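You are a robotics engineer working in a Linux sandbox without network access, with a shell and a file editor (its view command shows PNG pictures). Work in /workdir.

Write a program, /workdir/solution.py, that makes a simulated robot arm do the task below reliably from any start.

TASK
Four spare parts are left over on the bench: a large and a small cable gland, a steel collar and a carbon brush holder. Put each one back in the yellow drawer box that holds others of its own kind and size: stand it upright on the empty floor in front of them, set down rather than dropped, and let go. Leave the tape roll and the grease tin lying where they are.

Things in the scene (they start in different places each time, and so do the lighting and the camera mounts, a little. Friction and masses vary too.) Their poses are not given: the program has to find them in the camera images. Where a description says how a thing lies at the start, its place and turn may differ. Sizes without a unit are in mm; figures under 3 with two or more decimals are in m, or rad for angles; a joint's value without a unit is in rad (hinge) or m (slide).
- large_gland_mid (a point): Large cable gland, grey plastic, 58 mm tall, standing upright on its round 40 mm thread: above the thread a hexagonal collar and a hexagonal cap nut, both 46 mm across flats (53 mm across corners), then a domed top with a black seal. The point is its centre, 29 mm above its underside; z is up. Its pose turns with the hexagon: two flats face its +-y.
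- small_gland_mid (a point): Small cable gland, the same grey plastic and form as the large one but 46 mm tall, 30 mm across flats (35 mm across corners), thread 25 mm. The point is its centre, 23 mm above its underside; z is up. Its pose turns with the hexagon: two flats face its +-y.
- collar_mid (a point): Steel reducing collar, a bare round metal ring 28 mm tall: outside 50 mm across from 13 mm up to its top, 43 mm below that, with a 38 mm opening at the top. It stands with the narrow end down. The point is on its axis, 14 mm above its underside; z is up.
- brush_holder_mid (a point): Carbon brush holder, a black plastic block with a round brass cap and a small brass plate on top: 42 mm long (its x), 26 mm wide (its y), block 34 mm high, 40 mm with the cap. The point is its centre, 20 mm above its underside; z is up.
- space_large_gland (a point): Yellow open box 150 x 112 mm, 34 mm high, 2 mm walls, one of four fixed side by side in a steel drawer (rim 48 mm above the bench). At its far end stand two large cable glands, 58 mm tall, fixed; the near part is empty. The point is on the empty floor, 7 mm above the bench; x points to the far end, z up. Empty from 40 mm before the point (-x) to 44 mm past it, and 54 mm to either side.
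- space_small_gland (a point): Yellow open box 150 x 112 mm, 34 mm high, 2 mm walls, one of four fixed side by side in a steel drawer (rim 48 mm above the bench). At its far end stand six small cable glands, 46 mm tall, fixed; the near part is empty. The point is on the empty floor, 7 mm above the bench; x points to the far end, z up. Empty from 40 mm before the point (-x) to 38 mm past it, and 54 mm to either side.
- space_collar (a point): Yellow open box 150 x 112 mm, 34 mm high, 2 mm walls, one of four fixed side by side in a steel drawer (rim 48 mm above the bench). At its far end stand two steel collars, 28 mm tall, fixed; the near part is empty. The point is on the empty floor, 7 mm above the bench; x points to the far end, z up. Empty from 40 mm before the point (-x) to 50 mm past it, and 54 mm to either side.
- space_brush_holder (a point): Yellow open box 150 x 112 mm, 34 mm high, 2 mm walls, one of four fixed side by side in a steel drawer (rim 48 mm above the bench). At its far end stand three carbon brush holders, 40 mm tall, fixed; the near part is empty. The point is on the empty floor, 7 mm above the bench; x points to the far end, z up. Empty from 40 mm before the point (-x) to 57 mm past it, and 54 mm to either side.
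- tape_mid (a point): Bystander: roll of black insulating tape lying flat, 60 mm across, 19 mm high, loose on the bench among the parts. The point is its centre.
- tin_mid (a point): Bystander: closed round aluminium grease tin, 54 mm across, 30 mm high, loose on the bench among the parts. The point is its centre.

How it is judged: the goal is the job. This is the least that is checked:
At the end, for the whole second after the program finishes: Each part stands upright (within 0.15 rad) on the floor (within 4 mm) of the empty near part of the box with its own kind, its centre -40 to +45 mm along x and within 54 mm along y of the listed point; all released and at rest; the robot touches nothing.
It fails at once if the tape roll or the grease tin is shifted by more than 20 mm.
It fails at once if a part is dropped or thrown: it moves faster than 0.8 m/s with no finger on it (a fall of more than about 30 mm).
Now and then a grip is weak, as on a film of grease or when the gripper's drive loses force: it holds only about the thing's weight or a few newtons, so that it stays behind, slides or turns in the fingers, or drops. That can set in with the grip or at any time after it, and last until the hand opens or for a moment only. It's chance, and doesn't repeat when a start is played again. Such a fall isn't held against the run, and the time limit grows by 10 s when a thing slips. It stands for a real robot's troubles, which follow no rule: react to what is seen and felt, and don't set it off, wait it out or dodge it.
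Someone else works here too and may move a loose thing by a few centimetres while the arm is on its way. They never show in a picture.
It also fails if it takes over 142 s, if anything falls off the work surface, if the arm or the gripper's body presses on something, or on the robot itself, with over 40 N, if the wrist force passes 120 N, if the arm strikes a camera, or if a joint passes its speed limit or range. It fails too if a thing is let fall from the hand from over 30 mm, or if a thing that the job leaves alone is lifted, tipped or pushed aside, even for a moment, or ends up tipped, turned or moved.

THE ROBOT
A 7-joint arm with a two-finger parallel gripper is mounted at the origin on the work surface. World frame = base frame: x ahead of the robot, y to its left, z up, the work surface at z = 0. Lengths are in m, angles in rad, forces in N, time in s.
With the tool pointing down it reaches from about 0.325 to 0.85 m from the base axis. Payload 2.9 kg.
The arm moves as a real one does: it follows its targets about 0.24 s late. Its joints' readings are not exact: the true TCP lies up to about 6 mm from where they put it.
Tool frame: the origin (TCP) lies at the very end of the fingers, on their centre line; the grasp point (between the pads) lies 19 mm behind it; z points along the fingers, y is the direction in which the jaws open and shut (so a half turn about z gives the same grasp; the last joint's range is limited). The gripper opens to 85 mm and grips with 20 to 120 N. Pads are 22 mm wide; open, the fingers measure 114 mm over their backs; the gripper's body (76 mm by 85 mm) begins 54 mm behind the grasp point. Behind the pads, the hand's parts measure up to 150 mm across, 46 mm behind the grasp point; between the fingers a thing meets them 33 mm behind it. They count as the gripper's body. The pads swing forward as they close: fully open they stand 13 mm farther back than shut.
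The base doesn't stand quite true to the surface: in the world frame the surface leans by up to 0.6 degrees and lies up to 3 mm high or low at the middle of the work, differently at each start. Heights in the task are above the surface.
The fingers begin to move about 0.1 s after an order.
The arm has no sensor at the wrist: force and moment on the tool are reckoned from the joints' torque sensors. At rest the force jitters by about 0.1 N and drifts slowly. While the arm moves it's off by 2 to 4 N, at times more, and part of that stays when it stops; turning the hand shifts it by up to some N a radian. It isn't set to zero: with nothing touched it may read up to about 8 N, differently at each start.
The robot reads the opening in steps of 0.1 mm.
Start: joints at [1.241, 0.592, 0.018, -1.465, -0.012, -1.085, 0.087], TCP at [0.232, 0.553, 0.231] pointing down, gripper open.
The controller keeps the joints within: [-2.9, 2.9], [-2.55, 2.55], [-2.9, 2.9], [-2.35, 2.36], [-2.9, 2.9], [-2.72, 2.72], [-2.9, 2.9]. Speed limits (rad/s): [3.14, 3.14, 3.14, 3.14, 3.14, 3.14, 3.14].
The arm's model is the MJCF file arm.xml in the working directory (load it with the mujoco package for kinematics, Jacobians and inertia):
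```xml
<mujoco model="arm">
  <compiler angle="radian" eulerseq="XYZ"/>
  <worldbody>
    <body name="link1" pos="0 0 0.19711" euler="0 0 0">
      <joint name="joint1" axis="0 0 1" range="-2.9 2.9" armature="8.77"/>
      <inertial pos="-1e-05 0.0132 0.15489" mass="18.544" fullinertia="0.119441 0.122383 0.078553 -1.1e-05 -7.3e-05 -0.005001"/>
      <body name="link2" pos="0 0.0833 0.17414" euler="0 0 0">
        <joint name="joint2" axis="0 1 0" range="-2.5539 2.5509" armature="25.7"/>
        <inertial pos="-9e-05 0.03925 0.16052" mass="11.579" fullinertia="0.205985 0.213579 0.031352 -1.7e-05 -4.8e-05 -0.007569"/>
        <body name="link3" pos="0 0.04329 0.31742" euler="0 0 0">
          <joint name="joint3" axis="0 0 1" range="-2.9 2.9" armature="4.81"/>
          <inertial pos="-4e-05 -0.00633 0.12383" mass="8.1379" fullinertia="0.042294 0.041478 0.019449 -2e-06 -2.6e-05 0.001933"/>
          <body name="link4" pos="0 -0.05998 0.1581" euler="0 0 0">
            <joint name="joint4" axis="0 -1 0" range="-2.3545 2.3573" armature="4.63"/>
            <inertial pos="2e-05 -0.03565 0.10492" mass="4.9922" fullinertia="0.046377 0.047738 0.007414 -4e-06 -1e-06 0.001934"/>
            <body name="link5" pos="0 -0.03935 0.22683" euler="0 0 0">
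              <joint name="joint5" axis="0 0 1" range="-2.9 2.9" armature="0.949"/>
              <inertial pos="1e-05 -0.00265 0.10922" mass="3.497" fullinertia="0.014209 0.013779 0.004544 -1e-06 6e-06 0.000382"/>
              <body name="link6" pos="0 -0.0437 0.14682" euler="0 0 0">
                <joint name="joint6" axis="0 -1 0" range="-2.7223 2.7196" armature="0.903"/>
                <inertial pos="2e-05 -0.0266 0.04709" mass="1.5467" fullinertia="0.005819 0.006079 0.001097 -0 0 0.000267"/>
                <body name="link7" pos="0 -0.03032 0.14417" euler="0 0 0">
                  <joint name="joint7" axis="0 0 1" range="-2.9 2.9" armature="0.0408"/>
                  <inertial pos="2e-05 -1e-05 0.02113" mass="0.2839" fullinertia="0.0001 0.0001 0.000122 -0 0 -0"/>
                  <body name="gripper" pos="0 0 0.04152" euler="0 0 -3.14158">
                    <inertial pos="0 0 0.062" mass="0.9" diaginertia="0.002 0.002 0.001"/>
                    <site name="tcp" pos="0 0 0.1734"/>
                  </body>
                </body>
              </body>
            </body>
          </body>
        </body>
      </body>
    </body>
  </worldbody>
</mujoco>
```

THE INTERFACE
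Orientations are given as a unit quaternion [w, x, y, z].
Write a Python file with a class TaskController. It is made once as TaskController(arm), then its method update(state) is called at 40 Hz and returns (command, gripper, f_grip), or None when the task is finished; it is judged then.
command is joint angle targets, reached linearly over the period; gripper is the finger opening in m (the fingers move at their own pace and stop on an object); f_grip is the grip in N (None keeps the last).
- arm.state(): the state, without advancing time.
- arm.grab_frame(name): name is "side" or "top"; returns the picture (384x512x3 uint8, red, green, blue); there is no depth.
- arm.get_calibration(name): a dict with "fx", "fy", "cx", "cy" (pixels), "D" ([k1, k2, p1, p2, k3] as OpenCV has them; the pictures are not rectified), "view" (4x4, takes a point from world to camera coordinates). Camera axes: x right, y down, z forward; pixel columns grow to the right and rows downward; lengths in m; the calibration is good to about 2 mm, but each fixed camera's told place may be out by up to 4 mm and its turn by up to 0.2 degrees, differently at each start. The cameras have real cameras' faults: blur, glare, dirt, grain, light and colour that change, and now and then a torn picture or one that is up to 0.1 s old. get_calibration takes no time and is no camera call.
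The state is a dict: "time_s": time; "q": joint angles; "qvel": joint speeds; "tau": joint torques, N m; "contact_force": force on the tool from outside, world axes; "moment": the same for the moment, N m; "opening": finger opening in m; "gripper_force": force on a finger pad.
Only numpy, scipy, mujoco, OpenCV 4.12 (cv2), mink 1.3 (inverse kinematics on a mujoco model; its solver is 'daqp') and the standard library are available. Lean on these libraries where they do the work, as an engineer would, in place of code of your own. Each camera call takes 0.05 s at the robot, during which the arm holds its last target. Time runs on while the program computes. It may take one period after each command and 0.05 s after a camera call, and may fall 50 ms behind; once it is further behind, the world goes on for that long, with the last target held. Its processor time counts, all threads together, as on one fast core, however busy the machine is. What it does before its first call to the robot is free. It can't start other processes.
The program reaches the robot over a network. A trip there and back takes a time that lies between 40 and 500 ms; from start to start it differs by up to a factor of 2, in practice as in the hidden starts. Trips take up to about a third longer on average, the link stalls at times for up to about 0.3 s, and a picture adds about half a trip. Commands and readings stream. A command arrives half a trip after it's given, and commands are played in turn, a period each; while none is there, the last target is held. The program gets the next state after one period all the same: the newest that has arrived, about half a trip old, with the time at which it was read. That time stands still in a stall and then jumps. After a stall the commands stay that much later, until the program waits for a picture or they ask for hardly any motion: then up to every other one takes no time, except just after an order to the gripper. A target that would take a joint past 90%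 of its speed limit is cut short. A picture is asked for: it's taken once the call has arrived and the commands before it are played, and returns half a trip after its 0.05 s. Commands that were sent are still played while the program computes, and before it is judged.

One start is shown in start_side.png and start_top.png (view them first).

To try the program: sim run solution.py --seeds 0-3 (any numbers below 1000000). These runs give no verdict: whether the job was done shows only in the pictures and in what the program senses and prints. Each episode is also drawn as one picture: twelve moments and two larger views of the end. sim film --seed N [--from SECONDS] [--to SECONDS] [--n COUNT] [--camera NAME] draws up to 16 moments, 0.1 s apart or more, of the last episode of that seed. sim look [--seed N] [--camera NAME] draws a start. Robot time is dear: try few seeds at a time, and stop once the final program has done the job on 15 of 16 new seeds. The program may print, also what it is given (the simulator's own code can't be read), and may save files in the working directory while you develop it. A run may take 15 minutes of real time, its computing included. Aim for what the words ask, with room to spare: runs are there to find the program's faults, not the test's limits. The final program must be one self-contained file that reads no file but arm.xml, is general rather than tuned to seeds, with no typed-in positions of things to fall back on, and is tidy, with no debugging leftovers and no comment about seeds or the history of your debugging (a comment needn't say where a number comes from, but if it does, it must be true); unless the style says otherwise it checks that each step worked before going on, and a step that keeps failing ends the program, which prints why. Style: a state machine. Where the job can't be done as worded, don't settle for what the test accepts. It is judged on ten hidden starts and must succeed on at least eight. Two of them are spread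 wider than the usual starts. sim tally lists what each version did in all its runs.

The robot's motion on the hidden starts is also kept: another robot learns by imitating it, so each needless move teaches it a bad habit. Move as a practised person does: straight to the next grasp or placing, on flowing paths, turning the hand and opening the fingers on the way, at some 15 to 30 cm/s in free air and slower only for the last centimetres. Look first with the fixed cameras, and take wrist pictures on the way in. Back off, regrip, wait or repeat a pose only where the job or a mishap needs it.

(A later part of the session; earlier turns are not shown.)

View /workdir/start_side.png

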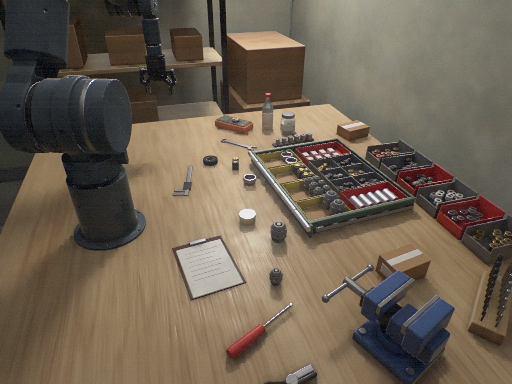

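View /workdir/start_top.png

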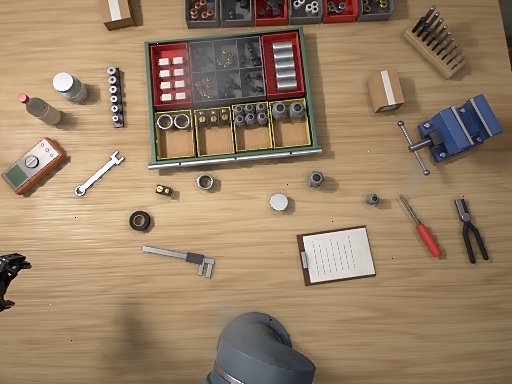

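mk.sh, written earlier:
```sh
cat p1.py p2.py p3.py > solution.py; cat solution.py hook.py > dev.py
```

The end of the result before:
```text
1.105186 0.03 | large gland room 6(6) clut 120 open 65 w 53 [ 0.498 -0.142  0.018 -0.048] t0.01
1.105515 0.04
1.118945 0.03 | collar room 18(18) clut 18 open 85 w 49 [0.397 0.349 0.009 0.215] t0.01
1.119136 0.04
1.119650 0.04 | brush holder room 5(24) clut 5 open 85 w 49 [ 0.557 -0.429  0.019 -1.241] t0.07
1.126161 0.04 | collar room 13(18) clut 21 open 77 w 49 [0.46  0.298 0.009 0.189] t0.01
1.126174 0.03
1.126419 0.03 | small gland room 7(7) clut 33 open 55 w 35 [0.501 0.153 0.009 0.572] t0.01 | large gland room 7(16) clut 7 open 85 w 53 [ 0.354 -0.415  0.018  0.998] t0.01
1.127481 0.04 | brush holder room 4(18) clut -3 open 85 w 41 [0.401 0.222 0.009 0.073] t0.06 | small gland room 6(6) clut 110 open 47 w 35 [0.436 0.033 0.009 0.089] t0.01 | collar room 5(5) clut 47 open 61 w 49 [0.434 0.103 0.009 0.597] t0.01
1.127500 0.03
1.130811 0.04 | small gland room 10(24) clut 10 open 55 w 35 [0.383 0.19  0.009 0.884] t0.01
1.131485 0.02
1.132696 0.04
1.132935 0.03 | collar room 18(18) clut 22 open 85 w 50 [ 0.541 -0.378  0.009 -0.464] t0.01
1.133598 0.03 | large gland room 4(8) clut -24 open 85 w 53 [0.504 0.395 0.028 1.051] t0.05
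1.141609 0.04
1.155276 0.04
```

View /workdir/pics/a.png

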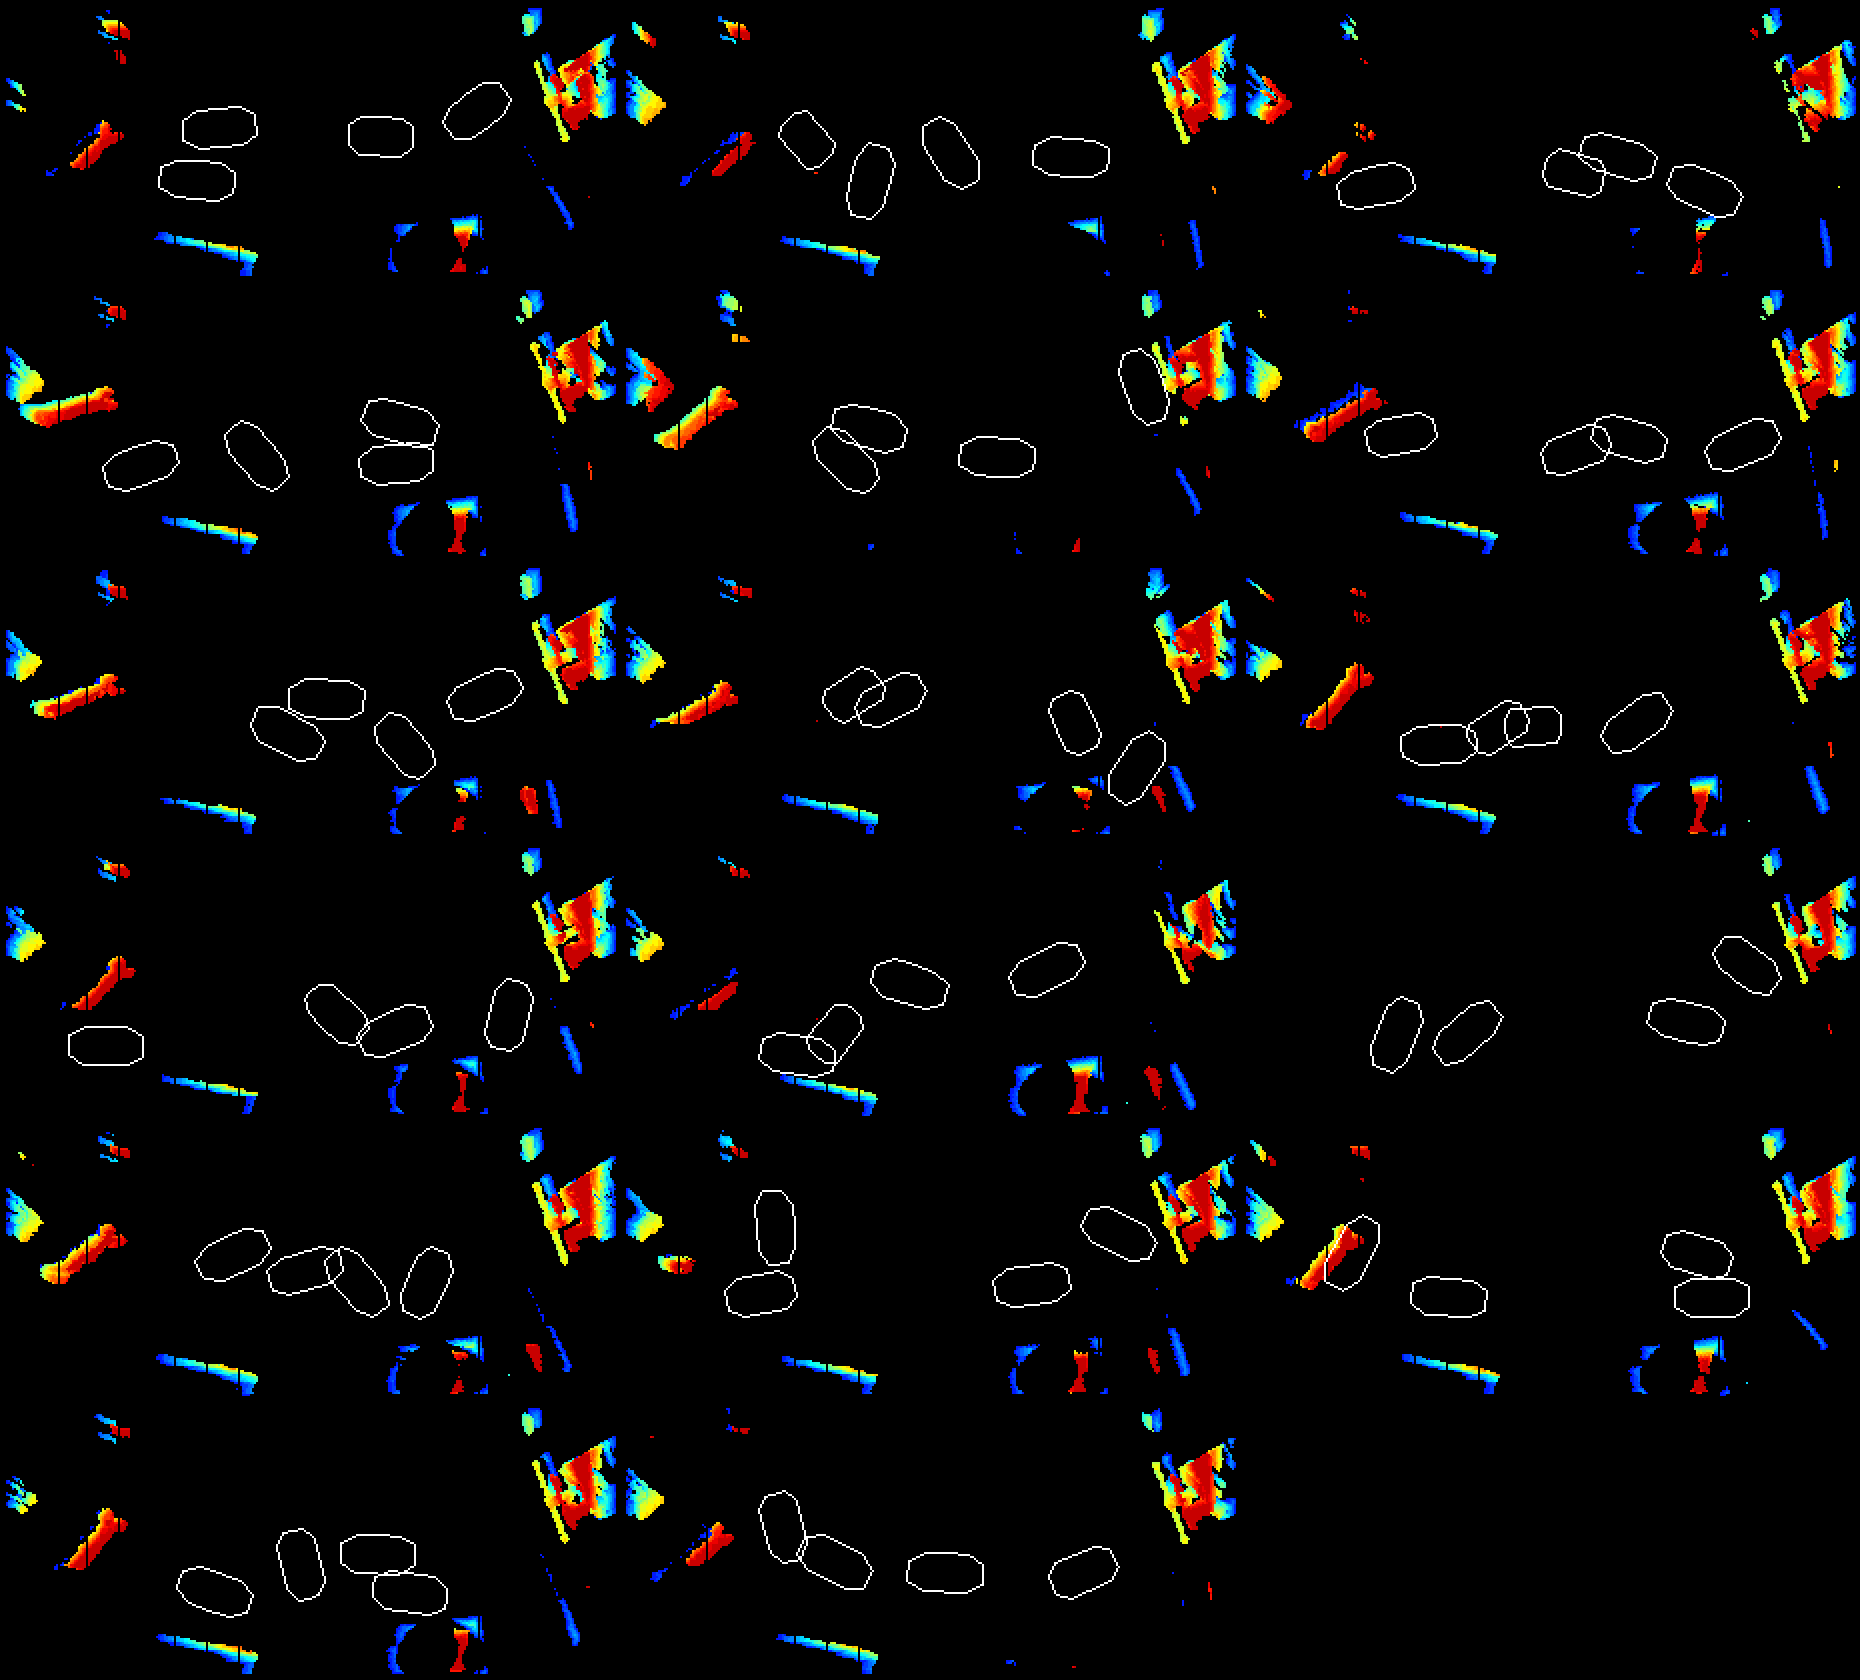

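```bash
cd /workdir && cat mk.sh && wc -l p1.py p2.py p3.py && cat t12.py && grep -n "clutter" p1.py p2.py p3.py
```

```bash
cd /workdir && cat p1.py
```

```bash
cd /workdir && cat p2.py; sed -n 1,330p p3.py
```

```bash
cd /workdir && sed -n 330,900p p3.py
```

```text
cat p1.py p2.py p3.py > solution.py; cat solution.py hook.py > dev.py
  580 p1.py
  109 p2.py
  656 p3.py
 1345 total
from t6 import *
import glob
ims=[]
for f in sorted(glob.glob('data/run1.??????.pkl')):
    id=f[8:-4];R,P,dr,sc=setup(id);o=id
    t0=time.time();find_clutter(P[0][2],P[1][2],[dr.hull()]+[t.hull() for t in sc.things.values()]);o+=' %.2f'%(time.time()-t0)
    im=np.zeros((140,310,3),np.uint8)
    for x,y,z in sc.clutter: im[np.clip(int((.77-x)/.004),0,139),np.clip(int((.62-y)/.004),0,309)]=cv2.applyColorMap(np.uint8([[z*1900]]),cv2.COLORMAP_JET)[0,0]
    for k in PARTS:
        t0=time.time();m=sc.plan(k);t1=time.time()-t0;u=hand_clearance(m.pick,m.opening,sc.clutter)
        c=sc.clutter;sc.clutter=c[:0];m0=sc.plan(k);sc.clutter=c
        if m.room<.008 or abs(m0.pick-m.pick).max()>1e-6 or m.opening!=m0.opening: o+=' | %s room %.0f(%.0f) clut %.0f open %.0f w %.0f %s t%.2f'%(k.name,m.room*1e3,m0.room*1e3,u*1e3,m.opening*1e3,m.width*1e3,m.pick[:4].round(3),t1)
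        cv2.polylines(im,[cv2.convexHull((([.62,.77]-hand_points(m.pick,m.opening)[:,1::-1])/.004).astype(np.int32))],True,(255,255,255))
    print(o);ims.append(cv2.resize(im,None,fx=2,fy=2,interpolation=0))
while len(ims)%3: ims.append(ims[0]*0)
cv2.imwrite('pics/a.png',np.vstack([np.hstack(ims[i:i+3]) for i in range(0,len(ims),3)]))
p1.py:566:def find_clutter(top, side, known):
p3.py:55:        self.clutter_mask, self.clutter = find_clutter(top, side, known)
p3.py:75:        return sample(self.clutter_mask, self.camera, points[points[:, 2] < 0.06]).mean()
p3.py:80:        clutter, moves = self.clutter[gap(self.clutter.T, thing.centre) < 0.12], []
p3.py:92:                unsure = np.inf if pose[4] else hand_clearance(pose, opening, clutter)
```

```text
"""Put four spare parts back into the drawer boxes that hold their kind.

Things are found by matching rendered models against the two fixed cameras. A state machine
then picks and places one part after the other and checks each step by sight or by feel.
Positions are in the bench frame (z = 0 on the bench) unless said otherwise.
"""
import itertools
from collections import deque
from dataclasses import dataclass, replace

import cv2
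import mink
import mujoco
import numpy as np
from scipy.optimize import least_squares

cv2.setNumThreads(1)

# ------------------------------------------------------------------ models of the things

# A surface's look is (lightness, greyness), with the wood of the bench at (0, 0).
GREY, GREY_SIDE, THREAD, GROOVE = (-0.23, 1.0), (-0.5, 0.55), (-0.65, 0.55), (-1.1, 0.8)
DOME, DOME_TOP, SEAL, SEAL_SIDE = (-0.45, 1.0), (-0.1, 1.0), (-0.7, 1.2), (-1.0, 0.9)
BLACK, BRASS, BRASS_SIDE = (-1.0, 0.45), (0.25, -0.4), (-0.45, -0.4)
STEEL, STEEL_SIDE, BORE = (0.2, 1.0), (-0.35, 0.1), (-0.45, 0.4)
CARD, HOLE = (-0.1, 0.1), (-0.6, 0.0)


def ring(radius, z, n=16, x=0.0):
    angles = 2 * np.pi * np.arange(n) / n
    return np.c_[x + radius * np.cos(angles), radius * np.sin(angles), np.full(n, z)]


def oblong(length, width, z, x=0.0):
    return np.array([[x + i * length / 2, j * width / 2, z] for i, j in ((1, 1), (-1, 1), (-1, -1), (1, -1))])


def box_points(xs, ys, zs):
    return np.array(list(itertools.product(xs, ys, zs)))


def gland(height, flats, thread):
    corner = flats / np.sqrt(3)
    sections = [(0.00, 0.20, 0.48 * thread, 16, THREAD, GREY), (0.20, 0.26, 0.47 * flats, 16, GROOVE, GROOVE),
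                (0.26, 0.43, corner, 6, GREY_SIDE, GREY), (0.43, 0.48, 0.49 * flats, 16, GROOVE, GROOVE),
                (0.48, 0.76, corner, 6, GREY_SIDE, GREY)]
    return [(ring(radius, low * height, n), ring(radius, high * height, n), side, top)
            for low, high, radius, n, side, top in sections] + [
        (ring(0.48 * flats, 0.76 * height), ring(0.36 * flats, height), DOME, DOME_TOP),
        (ring(0.26 * flats, height), ring(0.25 * flats, height), SEAL_SIDE, SEAL)]


@dataclass(frozen=True, eq=False)
class Kind:
    name: str
    height: float
    period: float       # turn after which it looks the same; 0 if round
    by_colour: float    # share of colour, against lightness, in recognising it
    solids: list        # from the bottom up: (lower outline, upper outline, side look, top look)
    stock: tuple = ()   # where its fixed fellows stand, from the middle of their box


HOLDER = Kind("brush holder", 0.040, 2 * np.pi, 0.1, [
    (oblong(0.042, 0.026, 0), oblong(0.042, 0.026, 0.034), BLACK, BLACK),
    (oblong(0.010, 0.012, 0.034, 0.014), oblong(0.010, 0.012, 0.036, 0.014), BRASS, (0.25, 0.2)),
    (ring(0.0095, 0.034, x=-0.008), ring(0.0095, 0.040, x=-0.008), BRASS_SIDE, BRASS)],
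    ((0.048, 0.034), (0.046, -0.001), (0.048, -0.036)))
SMALL = Kind("small gland", 0.046, np.pi / 3, 0.45, gland(0.046, 0.030, 0.025),
             tuple(itertools.product((0.058, 0.026), (0.036, 0.002, -0.034))))
LARGE = Kind("large gland", 0.058, np.pi / 3, 0.45, gland(0.058, 0.046, 0.040),
             ((0.045, 0.028), (0.040, -0.025)))
COLLAR = Kind("collar", 0.028, 0, 0.45, [
    (ring(0.017, 0), ring(0.017, 0), BORE, BORE),
    (ring(0.0215, 0), ring(0.0215, 0.013), STEEL_SIDE, STEEL),
    (ring(0.025, 0.013), ring(0.025, 0.028), STEEL_SIDE, STEEL),
    (ring(0.019, 0.028), ring(0.019, 0.028), BORE, BORE)],
    ((0.044, 0.028), (0.042, -0.025)))
TAPE = Kind("tape roll", 0.019, 0, 0.15, [
    (ring(0.030, 0), ring(0.030, 0.019), BLACK, BLACK),
    (ring(0.017, 0.019), ring(0.017, 0.019), CARD, CARD),
    (ring(0.014, 0.019), ring(0.014, 0.019), HOLE, HOLE)])
TIN = Kind("grease tin", 0.030, 0, 0.75, [
    (ring(0.027, 0), ring(0.027, 0.030), STEEL_SIDE, STEEL)])

PARTS = (HOLDER, SMALL, LARGE, COLLAR)
KINDS = PARTS + (TAPE, TIN)


def turn_z(angle):
    c, s = np.cos(angle), np.sin(angle)
    return np.array([[c, -s, 0], [s, c, 0], [0, 0, 1]])


def turn_y(angle):
    c, s = np.cos(angle), np.sin(angle)
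    return np.array([[c, 0, s], [0, 1, 0], [-s, 0, c]])


def wrap(angle, period):
    return (angle + period / 2) % period - period / 2


def gap(a, b):
    """Level distance between two points."""
    return np.hypot(a[0] - b[0], a[1] - b[1])


@dataclass(frozen=True, eq=False)
class Thing:
    kind: Kind
    centre: np.ndarray
    yaw: float = 0.0
    lean: np.ndarray = None     # attitude before the yaw; None when upright
    score: float = 0.0          # agreement with the picture it was seen in, up to 1

    @property
    def attitude(self):
        return turn_z(self.yaw) if self.lean is None else turn_z(self.yaw) @ self.lean

    @property
    def lying(self):
        return self.lean is not None and abs(self.lean[2, 2]) < 0.5

    def place(self, points):
        return (points - [0, 0, self.kind.height / 2]) @ self.attitude.T + self.centre

    def hull(self):
        return self.place(np.vstack([outline for solid in self.kind.solids for outline in solid[:2]]))

    def turns(self):
        """Yaws that sample its different looks."""
        period = 2 * np.pi if self.lying else self.kind.period
        count = 14 if period > np.pi else 3 if period else 1
        return self.yaw + period * np.arange(count) / count

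    def resting_on(self, floor):
        return replace(self, centre=self.centre + [0, 0, floor - self.hull()[:, 2].min()])


def standing(kind, xy, yaw=0.0, floor=0.0):
    return Thing(kind, np.array([xy[0], xy[1], floor + kind.height / 2]), yaw)


def fallen(kind):
    """The attitudes in which a part can rest other than upright; lying, its top points along x."""
    rolls = {HOLDER: (0, 1, 2, 3), COLLAR: (0,)}.get(kind, (1,))
    return [turn_y(np.pi / 2) @ turn_z(roll * np.pi / 2) for roll in rolls] + [turn_y(np.pi)]


def toppled(thing):
    return replace(thing, lean=fallen(thing.kind)[0]).resting_on(thing.hull()[:, 2].min())


def enlarged(points, factor):
    return points.mean(0) + factor * (points - points.mean(0))


def best_of(things):
    return max(things, key=lambda thing: thing.score)


# ------------------------------------------------------------------ vision

class Camera:
    def __init__(self, calibration):
        c = calibration
        self.matrix = np.array([[c["fx"], 0, c["cx"]], [0, c["fy"], c["cy"]], [0, 0, 1]])
        self.distortion = np.asarray(c["D"], float)
        self.told = np.asarray(c["view"], float)
        self.correct(np.zeros(6), np.eye(4))

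    def correct(self, error, bench):
        """Allow for an error (turn, shift) of the told pose and for the bench's pose in the world."""
        view = rigid(error[:3], error[3:]) @ self.told @ bench
        self.rotation = view[:3, :3]
        self.position = -self.rotation.T @ view[:3, 3]

    def project(self, points):
        local = (np.reshape(points, (-1, 3)) - self.position) @ self.rotation.T
        # The lens model folds back far outside the picture, so such points are projected at its limit.
        beyond = np.maximum(np.hypot(local[:, 0], local[:, 1]) / local[:, 2] / 0.9, 1)[:, None]
        local[:, :2] /= beyond
        pixels = cv2.projectPoints(local, np.zeros(3), np.zeros(3), self.matrix, self.distortion)[0][:, 0]
        pixels = self.matrix[:2, 2] + (pixels - self.matrix[:2, 2]) * beyond
        return pixels.reshape(np.shape(points)[:-1] + (2,))

    def on_level(self, pixels, z):
        """The points at height z that are seen at these pixels."""
        flat = cv2.undistortPoints(np.reshape(pixels, (-1, 1, 2)).astype(float), self.matrix, self.distortion)
        rays = np.c_[flat[:, 0], np.ones(len(flat))] @ self.rotation
        return (self.position + rays * (z - self.position[2]) / rays[:, 2:]).reshape(np.shape(pixels)[:-1] + (3,))


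def rigid(turn, shift):
    matrix = np.eye(4)
    matrix[:3, :3], matrix[:3, 3] = cv2.Rodrigues(np.asarray(turn, float))[0], shift
    return matrix


def reconcile(top, side, pairs):
    """Correct both cameras so that they agree on things seen in both; returns the bench's pose."""
    camera_spread = [np.radians(0.09)] * 3 + [0.002] * 3
    spread = np.array(camera_spread * 2 + [np.radians(0.25)] * 2 + [0.0018])
    middle = np.array([0.55, 0.0, 0.0])
    pixels = [(top.project(a.centre), side.project(b.centre), a.centre[2]) for a, b in pairs]

    def apply(unknown):
        error = unknown * spread
        bench = rigid([0, 0, 0], middle) @ rigid([*error[12:14], 0], [0, 0, error[14]]) @ rigid([0, 0, 0], -middle)
        top.correct(error[:6], bench)
        side.correct(error[6:12], bench)
        return bench

    def residuals(unknown):
        apply(unknown)
        misses = [side.project(top.on_level(a, z)) - b for a, b, z in pixels]
        return np.concatenate([unknown, np.arcsinh(np.ravel(misses) / 0.5)])

    return apply(least_squares(residuals, np.zeros(len(spread)), max_nfev=8).x)


def blur(image, sigma):
    return cv2.GaussianBlur(image, (0, 0), sigma)


def fill_hull(canvas, pixels, value):
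    cv2.fillConvexPoly(canvas, cv2.convexHull(np.rint(pixels * 16).astype(np.int32)), value, shift=4)


@dataclass
class Template:
    channels: tuple     # lightness and greyness
    covers: tuple       # how much of each pixel the things fill, as blurred in each channel
    weight: np.ndarray
    corner: np.ndarray
    by_colour: float


def faces(thing, eye):
    """The convex patches (points, look) that make up a thing as seen from eye, in drawing order."""
    top_first = thing.attitude[:, 2] @ (eye - thing.centre) < 0
    for lower, upper, side, top in thing.kind.solids[::-1 if top_first else 1]:
        lower, upper = thing.place(lower), thing.place(upper)
        if side == GROOVE and not thing.lying:      # the cameras don't see into it
            side = top = GREY_SIDE
        yield np.vstack([lower, upper]), side
        if thing.lying:     # its sides are lit as far as they face up
            along = np.roll(lower, -1, axis=0) - lower
            normals = np.cross(along, thing.attitude[:, 2]) / np.linalg.norm(along, axis=1)[:, None]
            lit = np.array([min(top[0], GREY[0]), top[1]])
            for i in np.flatnonzero((normals[:, 2] > 0.3) & (normals @ (eye - thing.centre) > 0)):
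                ends = [i, (i + 1) % len(lower)]
                yield np.vstack([lower[ends], upper[ends]]), side + (lit - side) * normals[i, 2]
        yield (lower if top_first else upper), (side if thing.lying else top)


def render(camera, things, shade=0.0, halo=2.0):
    """The expected look of things against wood of the given lightness, with halo pixels of it around them."""
    zoom, margin = 4, round(2 * halo)
    patches = [face for thing in things for face in faces(thing, camera.position)]
    pixels = camera.project(np.vstack([points for points, _ in patches]))
    corner = np.floor(pixels.min(0)).astype(int) - margin
    width, height = np.ceil(pixels.max(0)).astype(int) + margin + 1 - corner
    canvas = np.zeros((height * zoom, width * zoom, 3), np.float32)
    canvas[..., 0] = shade
    pixels = (pixels - corner + 0.5) * zoom - 0.5
    for points, look in patches:
        fill_hull(canvas, pixels[:len(points)], (*look, 1))
        pixels = pixels[len(points):]
    light, grey, cover = cv2.split(cv2.resize(canvas, (width, height), interpolation=cv2.INTER_AREA))
    weight = np.maximum(cover, 0.65 * np.minimum(10 * blur(cover, halo), 1))
    return Template((blur(light, 0.5), blur(grey, 1.2)), (blur(cover, 0.5), blur(cover, 1.2)),
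                    weight, corner, things[0].kind.by_colour)


def peak(scores):
    """The best score and its (column, row), to a fraction of a pixel."""
    _, best, _, (u, v) = cv2.minMaxLoc(scores)
    place = np.array([u, v], float)
    for axis, (line, i) in enumerate(((scores[v], u), (scores[:, u], v))):
        if 0 < i < len(line) - 1:
            curve = 2 * line[i] - line[i - 1] - line[i + 1] + 1e-9
            step = (line[i + 1] - line[i - 1]) / (2 * curve)
            place[axis] += step
            best += min(curve * step ** 2 / 2, 0.03)
    return best, place


class Picture:
    PAD = 160               # margin around the picture for searches near its edge
    NOISE = (0.05, 0.08)    # contrast in lightness and greyness below which a match counts little
    halo = 2.0              # pixels around a thing that count in matching it

    def __init__(self, camera, frame, hidden=(), backdrop=None):
        self.camera, self.rgb, self.backdrop = camera, frame.astype(np.float32), backdrop
        red, green, blue = cv2.split(self.rgb)
        light = np.log((red + green + blue) / 3 + 40) - 5
        grey = 4 * blur(blue - 0.7 * red - 0.3 * green, 0.5) / blur(blue + (red + green) / 2 + 30, 1.3)
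        self.channels = [self.pad(light), self.pad(grey)]
        # Overexposed wood is white, and colour then tells little.
        self.colourful = float(np.clip((-np.median(grey[150:300:4, 140:400:4]) - 0.1) / 0.35, 0.25, 1))
        self.clear = self.pad(np.ones_like(light))
        self.hide(hidden)
        self.clear = self.visible

    def pad(self, image):
        return cv2.copyMakeBorder(image, *[self.PAD] * 4, cv2.BORDER_CONSTANT, value=0)

    def hide(self, bodies):
        """Leave out what lies behind these convex bodies (point sets), besides the arm."""
        self.visible = self.clear.copy()
        for points in bodies:
            fill_hull(self.visible, self.camera.project(points) + self.PAD, 0)

    def window(self, template, reach):
        u, v = template.corner - reach + self.PAD
        rows, columns = template.weight.shape
        return np.s_[v:v + rows + 2 * reach[1], u:u + columns + 2 * reach[0]]

    def shows(self, thing):
        """The share of the thing that is in view."""
        template = render(self.camera, [thing])
        return np.average(self.visible[self.window(template, (0, 0))], weights=template.weight)

    def unlike_wood(self, known, by_lightness=False):
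        """A mask of what stands out from the bench, apart from the known bodies."""
        mask = np.zeros(self.rgb.shape[:2], np.uint8)
        for channel in self.channels[0 if by_lightness else 1:]:
            levels = np.clip(channel[self.PAD:-self.PAD, self.PAD:-self.PAD] * 50 + 160, 0, 255).astype(np.uint8)
            mask |= cv2.absdiff(levels, cv2.medianBlur(levels, 61)) > 18
        for points in known:
            fill_hull(mask, self.camera.project(points), 0)
        return mask

    def without(self, things, drawer):
        """The channels with the things painted out and the wood at zero: a backdrop for later pictures."""
        mask = np.zeros(self.clear.shape, np.uint8)
        for thing in things:
            fill_hull(mask, self.camera.project(thing.hull()) + self.PAD, 1)
        mask = cv2.dilate(mask, np.ones((5, 5)))
        bench = box_points(np.linspace(0.33, 0.6, 12), np.linspace(-0.4, 0.4, 20), (0,))
        u, v = self.camera.project(bench[drawer.distance(bench) > 0.03]).astype(int).T + self.PAD
        # Inpainting works on the scale of grey levels.
        return [cv2.inpaint((channel - np.median(channel[v, u])) * 100, mask, 2, cv2.INPAINT_NS) / 100
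                for channel in self.channels]

    def scores(self, template, reach):
        """Weighted, masked correlation with the picture for shifts up to reach = (columns, rows).

        With a backdrop, what has changed in the picture is compared with what the things would change.
        """
        window, weight = self.window(template, reach), template.weight
        visible = self.visible[window]
        whole = visible.min() == 1

        def total(image, kernel):
            if image is visible and whole:
                return (weight * kernel).sum()
            return cv2.matchTemplate(image, weight * kernel, cv2.TM_CCORR)

        count = total(visible, 1) + 1e-3
        score, by_colour = 0, template.by_colour * self.colourful
        for k, share in enumerate((1 - by_colour, by_colour)):
            seen, want, cover = self.channels[k][window] * visible, template.channels[k], template.covers[k]
            sum_want, sum_square, shared = total(visible, want), total(visible, want * want), 0
            if self.backdrop:
                behind = self.backdrop[k][window] * visible
                seen = seen - behind
                sum_want = sum_want - total(behind, cover)
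                sum_square = sum_square - 2 * total(behind, want * cover) + total(behind * behind, cover * cover)
                shared = -total(seen * behind, cover)
            mean_seen, mean_want = total(seen, 1) / count, sum_want / count
            spread_seen = np.abs(total(seen * seen, 1) / count - mean_seen ** 2) + self.NOISE[k] ** 2
            spread_want = np.abs(sum_square / count - mean_want ** 2) + 0.003
            shared = (shared + total(seen, want)) / count - mean_seen * mean_want
            score = score + share * shared / np.sqrt(spread_seen * spread_want)
        return (score * np.clip((count / weight.sum() - 0.25) / 0.3, 0, 1)).astype(np.float32)

    def portrait(self, thing):
        """A template cut from this picture: how the thing stands out from the backdrop."""
        template = render(self.camera, [thing])
        window = self.window(template, (0, 0))
        change = [channel[window] - behind[window] for channel, behind in zip(self.channels, self.backdrop)]
        return replace(template, channels=change, covers=(0, 0), weight=template.weight * self.visible[window])

    def slide(self, thing, reach, template=None):
        """The thing shifted level, by up to reach pixels, to where it agrees best with the picture."""
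        reach = np.broadcast_to(reach, 2)
        score, place = peak(self.scores(template or render(self.camera, [thing], halo=self.halo), reach))
        centre = self.camera.on_level(self.camera.project(thing.centre) + place - reach, thing.centre[2])
        return replace(thing, centre=centre, score=score)

    def search(self, thing, reach):
        """The thing shifted and roughly turned to where it agrees best."""
        return best_of(self.slide(replace(thing, yaw=yaw), reach) for yaw in thing.turns())

    def polish(self, thing):
        if len(thing.turns()) > 1:
            step = 0.2
            trio = [self.slide(replace(thing, yaw=thing.yaw + i * step), 2) for i in (-1, 0, 1)]
            a, b, c = (t.score for t in trio)
            shift = np.clip((c - a) / (2 * max(2 * b - a - c, 1e-6)), -1.3, 1.3)
            thing = replace(trio[1], yaw=thing.yaw + shift * step)
        return self.slide(thing, 2)


BOX_YS = (0.18, 0.06, -0.06, -0.18)
BOX_FLOOR, BOX_RIM, DRAWER_RIM = 0.007, 0.039, 0.048
BOX_INSIDE = (0.073, 0.054)     # half length and half width
FRAME_INSIDE = (-0.080, 0.243)  # x of the front, and half width
SPOT_X = -0.029     # where a part is set down, from the middle of its box


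class Drawer:
    """Its frame lies at the middle of the row of yellow boxes, x toward their far end."""
    NEAR, FAR, HALF_WIDTH = -0.104, 0.308, 0.266

    def __init__(self, top):
        self.origin, self.yaw, self.score = np.array([0.62, 0.0, 0.0]), 0.0, 0.0
        self.box_y = {}
        self.align(top, 0.006, 0.21, np.arange(-0.36, 0.37, 0.04))
        self.align(top, 0.002, 0.014, np.arange(-0.03, 0.031, 0.01))

    def place(self, points):
        return np.asarray(points) @ turn_z(self.yaw).T + self.origin

    def local(self, points):
        return (np.asarray(points) - self.origin) @ turn_z(self.yaw)

    def hull(self):
        return self.place(box_points((self.NEAR, self.FAR), (-self.HALF_WIDTH, self.HALF_WIDTH), (0, DRAWER_RIM)))

    def distance(self, points):
        """Level distance from the drawer's outline, negative inside."""
        x, y, _ = self.local(points).T
        return np.maximum(np.maximum(self.NEAR - x, x - self.FAR), np.abs(y) - self.HALF_WIDTH)

    def box_at(self, point):
        """The y of the yellow box that a point is in, or None."""
        x, y, _ = self.local(point)
        box_y = min(BOX_YS, key=lambda middle: abs(y - middle))
        return box_y if abs(x) < BOX_INSIDE[0] and abs(y - box_y) < BOX_INSIDE[1] else None

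    def floor_at(self, point):
        return BOX_FLOOR if self.distance(point) < -0.02 else 0.0

    def clearance(self, points, box_y):
        """Distance of points from the drawer's walls: from within the given box, or from outside."""
        x, y, z = self.local(points).T
        if box_y is None:
            return np.maximum(self.distance(points), z - DRAWER_RIM)
        box = np.minimum(BOX_INSIDE[0] - np.abs(x), BOX_INSIDE[1] - np.abs(y - box_y))
        frame = np.minimum(x - FRAME_INSIDE[0], FRAME_INSIDE[1] - np.abs(y))
        return np.minimum(np.maximum(box, z - BOX_RIM), np.maximum(frame, z - DRAWER_RIM))

    def is_home(self, thing):
        """Whether a part stands upright on the empty floor of its own box."""
        return (thing.lean is None and self.box_at(thing.centre) == self.box_y[thing.kind]
                and abs(self.local(thing.centre)[0] - SPOT_X) < 0.036)

    def spot(self, kind):
        return self.place([SPOT_X, self.box_y[kind], BOX_FLOOR])

    def stock(self, kind, box_y):
        return [standing(kind, self.place([x, box_y + y, 0]), self.yaw, BOX_FLOOR) for x, y in kind.stock]

    @staticmethod
    def tints(rgb):
        red, green, blue = cv2.split(rgb)
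        total = red + green + blue + 60
        return cv2.merge([2 * (green - red) / total, (green - blue) / total, 0.12 * np.log(total)])

    @classmethod
    def plan(cls, cell):
        """The look of the drawer's front part from above, centred on its origin, rows along x."""
        canvas = np.full((300, 600, 3), (200, 160, 110), np.float32)

        def paint(x0, x1, y, half_width, colour):    # in mm
            canvas[150 + x0:150 + x1, 300 + y - half_width:300 + y + half_width] = colour

        paint(-91, 150, 0, 255, (85, 135, 100))
        paint(-101, -91, 0, 266, (200, 200, 200))
        paint(-80, 150, 0, 243, (55, 55, 45))
        paint(82, 150, 0, 118, (75, 78, 80))
        for y in (-179, 179):
            paint(82, 150, y, 58, (155, 45, 50))
        for y in (round(1000 * y) for y in BOX_YS):
            paint(-76, 73, y, 56, (190, 170, 70))
            paint(-72, 68, y, 52, (175, 135, 90))
            paint(14, 66, y, 50, (110, 100, 90))
        small = cv2.resize(canvas, None, fx=0.001 / cell, fy=0.001 / cell, interpolation=cv2.INTER_AREA)
        return cls.tints(blur(small, 0.002 / cell))

    def align(self, top, cell, reach, turns):
        """Move the frame by up to reach and one of the turns to match a rectified top picture."""
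        plan, extra = self.plan(cell), round(reach / cell)
        rows, columns = (n + 2 * extra for n in plan.shape[:2])
        xs, ys = ((np.arange(n) - (n - 1) / 2) * cell for n in (rows, columns))
        grid = np.stack(np.broadcast_arrays(xs[:, None], ys, (BOX_RIM + DRAWER_RIM) / 2), -1)
        pixels = top.camera.project(self.place(grid)).astype(np.float32)
        flat = self.tints(cv2.remap(top.rgb, pixels, None, cv2.INTER_LINEAR, borderMode=cv2.BORDER_REPLICATE))

        def attempt(turn):
            warp = cv2.getRotationMatrix2D(((columns - 1) / 2, (rows - 1) / 2), -np.degrees(turn), 1)
            turned = cv2.warpAffine(flat, warp, (columns, rows), borderMode=cv2.BORDER_REPLICATE)
            return peak(cv2.matchTemplate(turned, plan, cv2.TM_CCOEFF_NORMED))

        _, (index, _) = peak(np.array([[attempt(turn)[0] for turn in turns]], np.float32))
        turn = np.interp(index, np.arange(len(turns)), turns)
        self.score, place = attempt(turn)
        self.yaw += turn
        self.origin = self.place([*((place[::-1] - extra) * cell), 0])

    def read_contents(self, top):
        """Find which box holds which kind; returns the lead over the next best assignment."""
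        table = np.zeros((4, 4))
        for (i, kind), (j, y) in itertools.product(enumerate(PARTS), enumerate(BOX_YS)):
            template = render(top.camera, self.stock(kind, y), shade=-0.45)
            inside = np.zeros_like(template.weight)
            middle = self.place(oblong(0.072, 0.094, kind.height, 0.030) + [0, y, 0])
            fill_hull(inside, top.camera.project(middle) - template.corner, 1)
            table[i, j] = peak(top.scores(replace(template, weight=inside, by_colour=0.15), np.array([2, 2])))[0]
        ranked = sorted(itertools.permutations(range(4)), key=lambda order: -table[range(4), order].sum())
        self.box_y = {kind: BOX_YS[j] for kind, j in zip(PARTS, ranked[0])}
        return table[range(4), ranked[0]].sum() - table[range(4), ranked[1]].sum()


def within_reach(point):
    return 0.32 < np.hypot(point[0], point[1]) < 0.78 and point[0] > 0.24 and abs(point[1]) < 0.50


def candidates(top, kind, drawer, count=5):
    """The places on the bench that look most like a standing thing of this kind."""
    found, reach = [], np.array([58, 72])
    for y in (-0.33, 0.0, 0.33):
        probe = standing(kind, (0.49, y))
        yaws = probe.turns() if kind is HOLDER else [0.0]
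        maps = np.array([top.scores(render(top.camera, [replace(probe, yaw=yaw)]), reach) for yaw in yaws])
        scores, pixel = maps.max(0), top.camera.project(probe.centre)
        for v, u in np.argwhere((scores == cv2.dilate(scores, np.ones((11, 11)))) & (scores > 0.25)):
            centre = top.camera.on_level(pixel + [u, v] - reach, probe.centre[2])
            if within_reach(centre) and drawer.distance(centre) > 0.008:
                found.append(Thing(kind, centre, yaws[maps[:, v, u].argmax()], score=scores[v, u]))
    kept = []
    for thing in sorted(found, key=lambda t: -t.score):
        if len(kept) < count and all(gap(thing.centre, other.centre) > 0.02 for other in kept):
            kept.append(top.polish(top.search(thing, 7 if kind is HOLDER else 3)))
    return kept


def find_things(top, side, drawer):
    """One thing of each kind, no two in one place, as best agrees with both pictures."""
    options = [[replace(t, score=t.score + 0.5 * side.slide(t, 3).score) for t in candidates(top, kind, drawer)]
               for kind in KINDS]
    for choice in sorted(itertools.product(*options), key=lambda c: -sum(t.score for t in c)):
        if all(gap(a.centre, b.centre) > 0.035 for a, b in itertools.combinations(choice, 2)):
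            return [top.slide(thing, 1) for thing in choice]
    return []


def sample(mask, camera, points):
    u, v = np.rint(camera.project(points)).astype(int).T
    return mask[np.clip(v, 0, mask.shape[0] - 1), np.clip(u, 0, mask.shape[1] - 1)]


def find_clutter(top, side, known):
    """Tools and other unmodelled things: their mask in the top picture, and the tops (x, y, z) of
    the space that both pictures allow them to fill."""
    above, aside = top.unlike_wood(known), side.unlike_wood(known, by_lightness=side.colourful < 0.8)
    pixels = np.argwhere(above)[:, ::-1]
    ground = top.camera.on_level(pixels, 0.0) if len(pixels) else np.zeros((0, 3))
    ground = ground[(ground[:, 0] > 0.22) & (ground[:, 0] < 0.76) & (np.abs(ground[:, 1]) < 0.62)]
    tops = {}
    for z in np.arange(0.02, 0.13, 0.005) if len(ground) else ():
        points = ground + (top.camera.position - ground) * z / top.camera.position[2]
        cells = np.rint(points[sample(aside, side.camera, points) > 0, :2] / 0.004).astype(int)
        tops.update(dict.fromkeys(map(tuple, cells.tolist()), z))
    tops = np.reshape([(0.004 * i, 0.004 * j, z) for (i, j), z in tops.items()], (-1, 3))
    return cv2.dilate(above, np.ones((5, 5))), tops
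```

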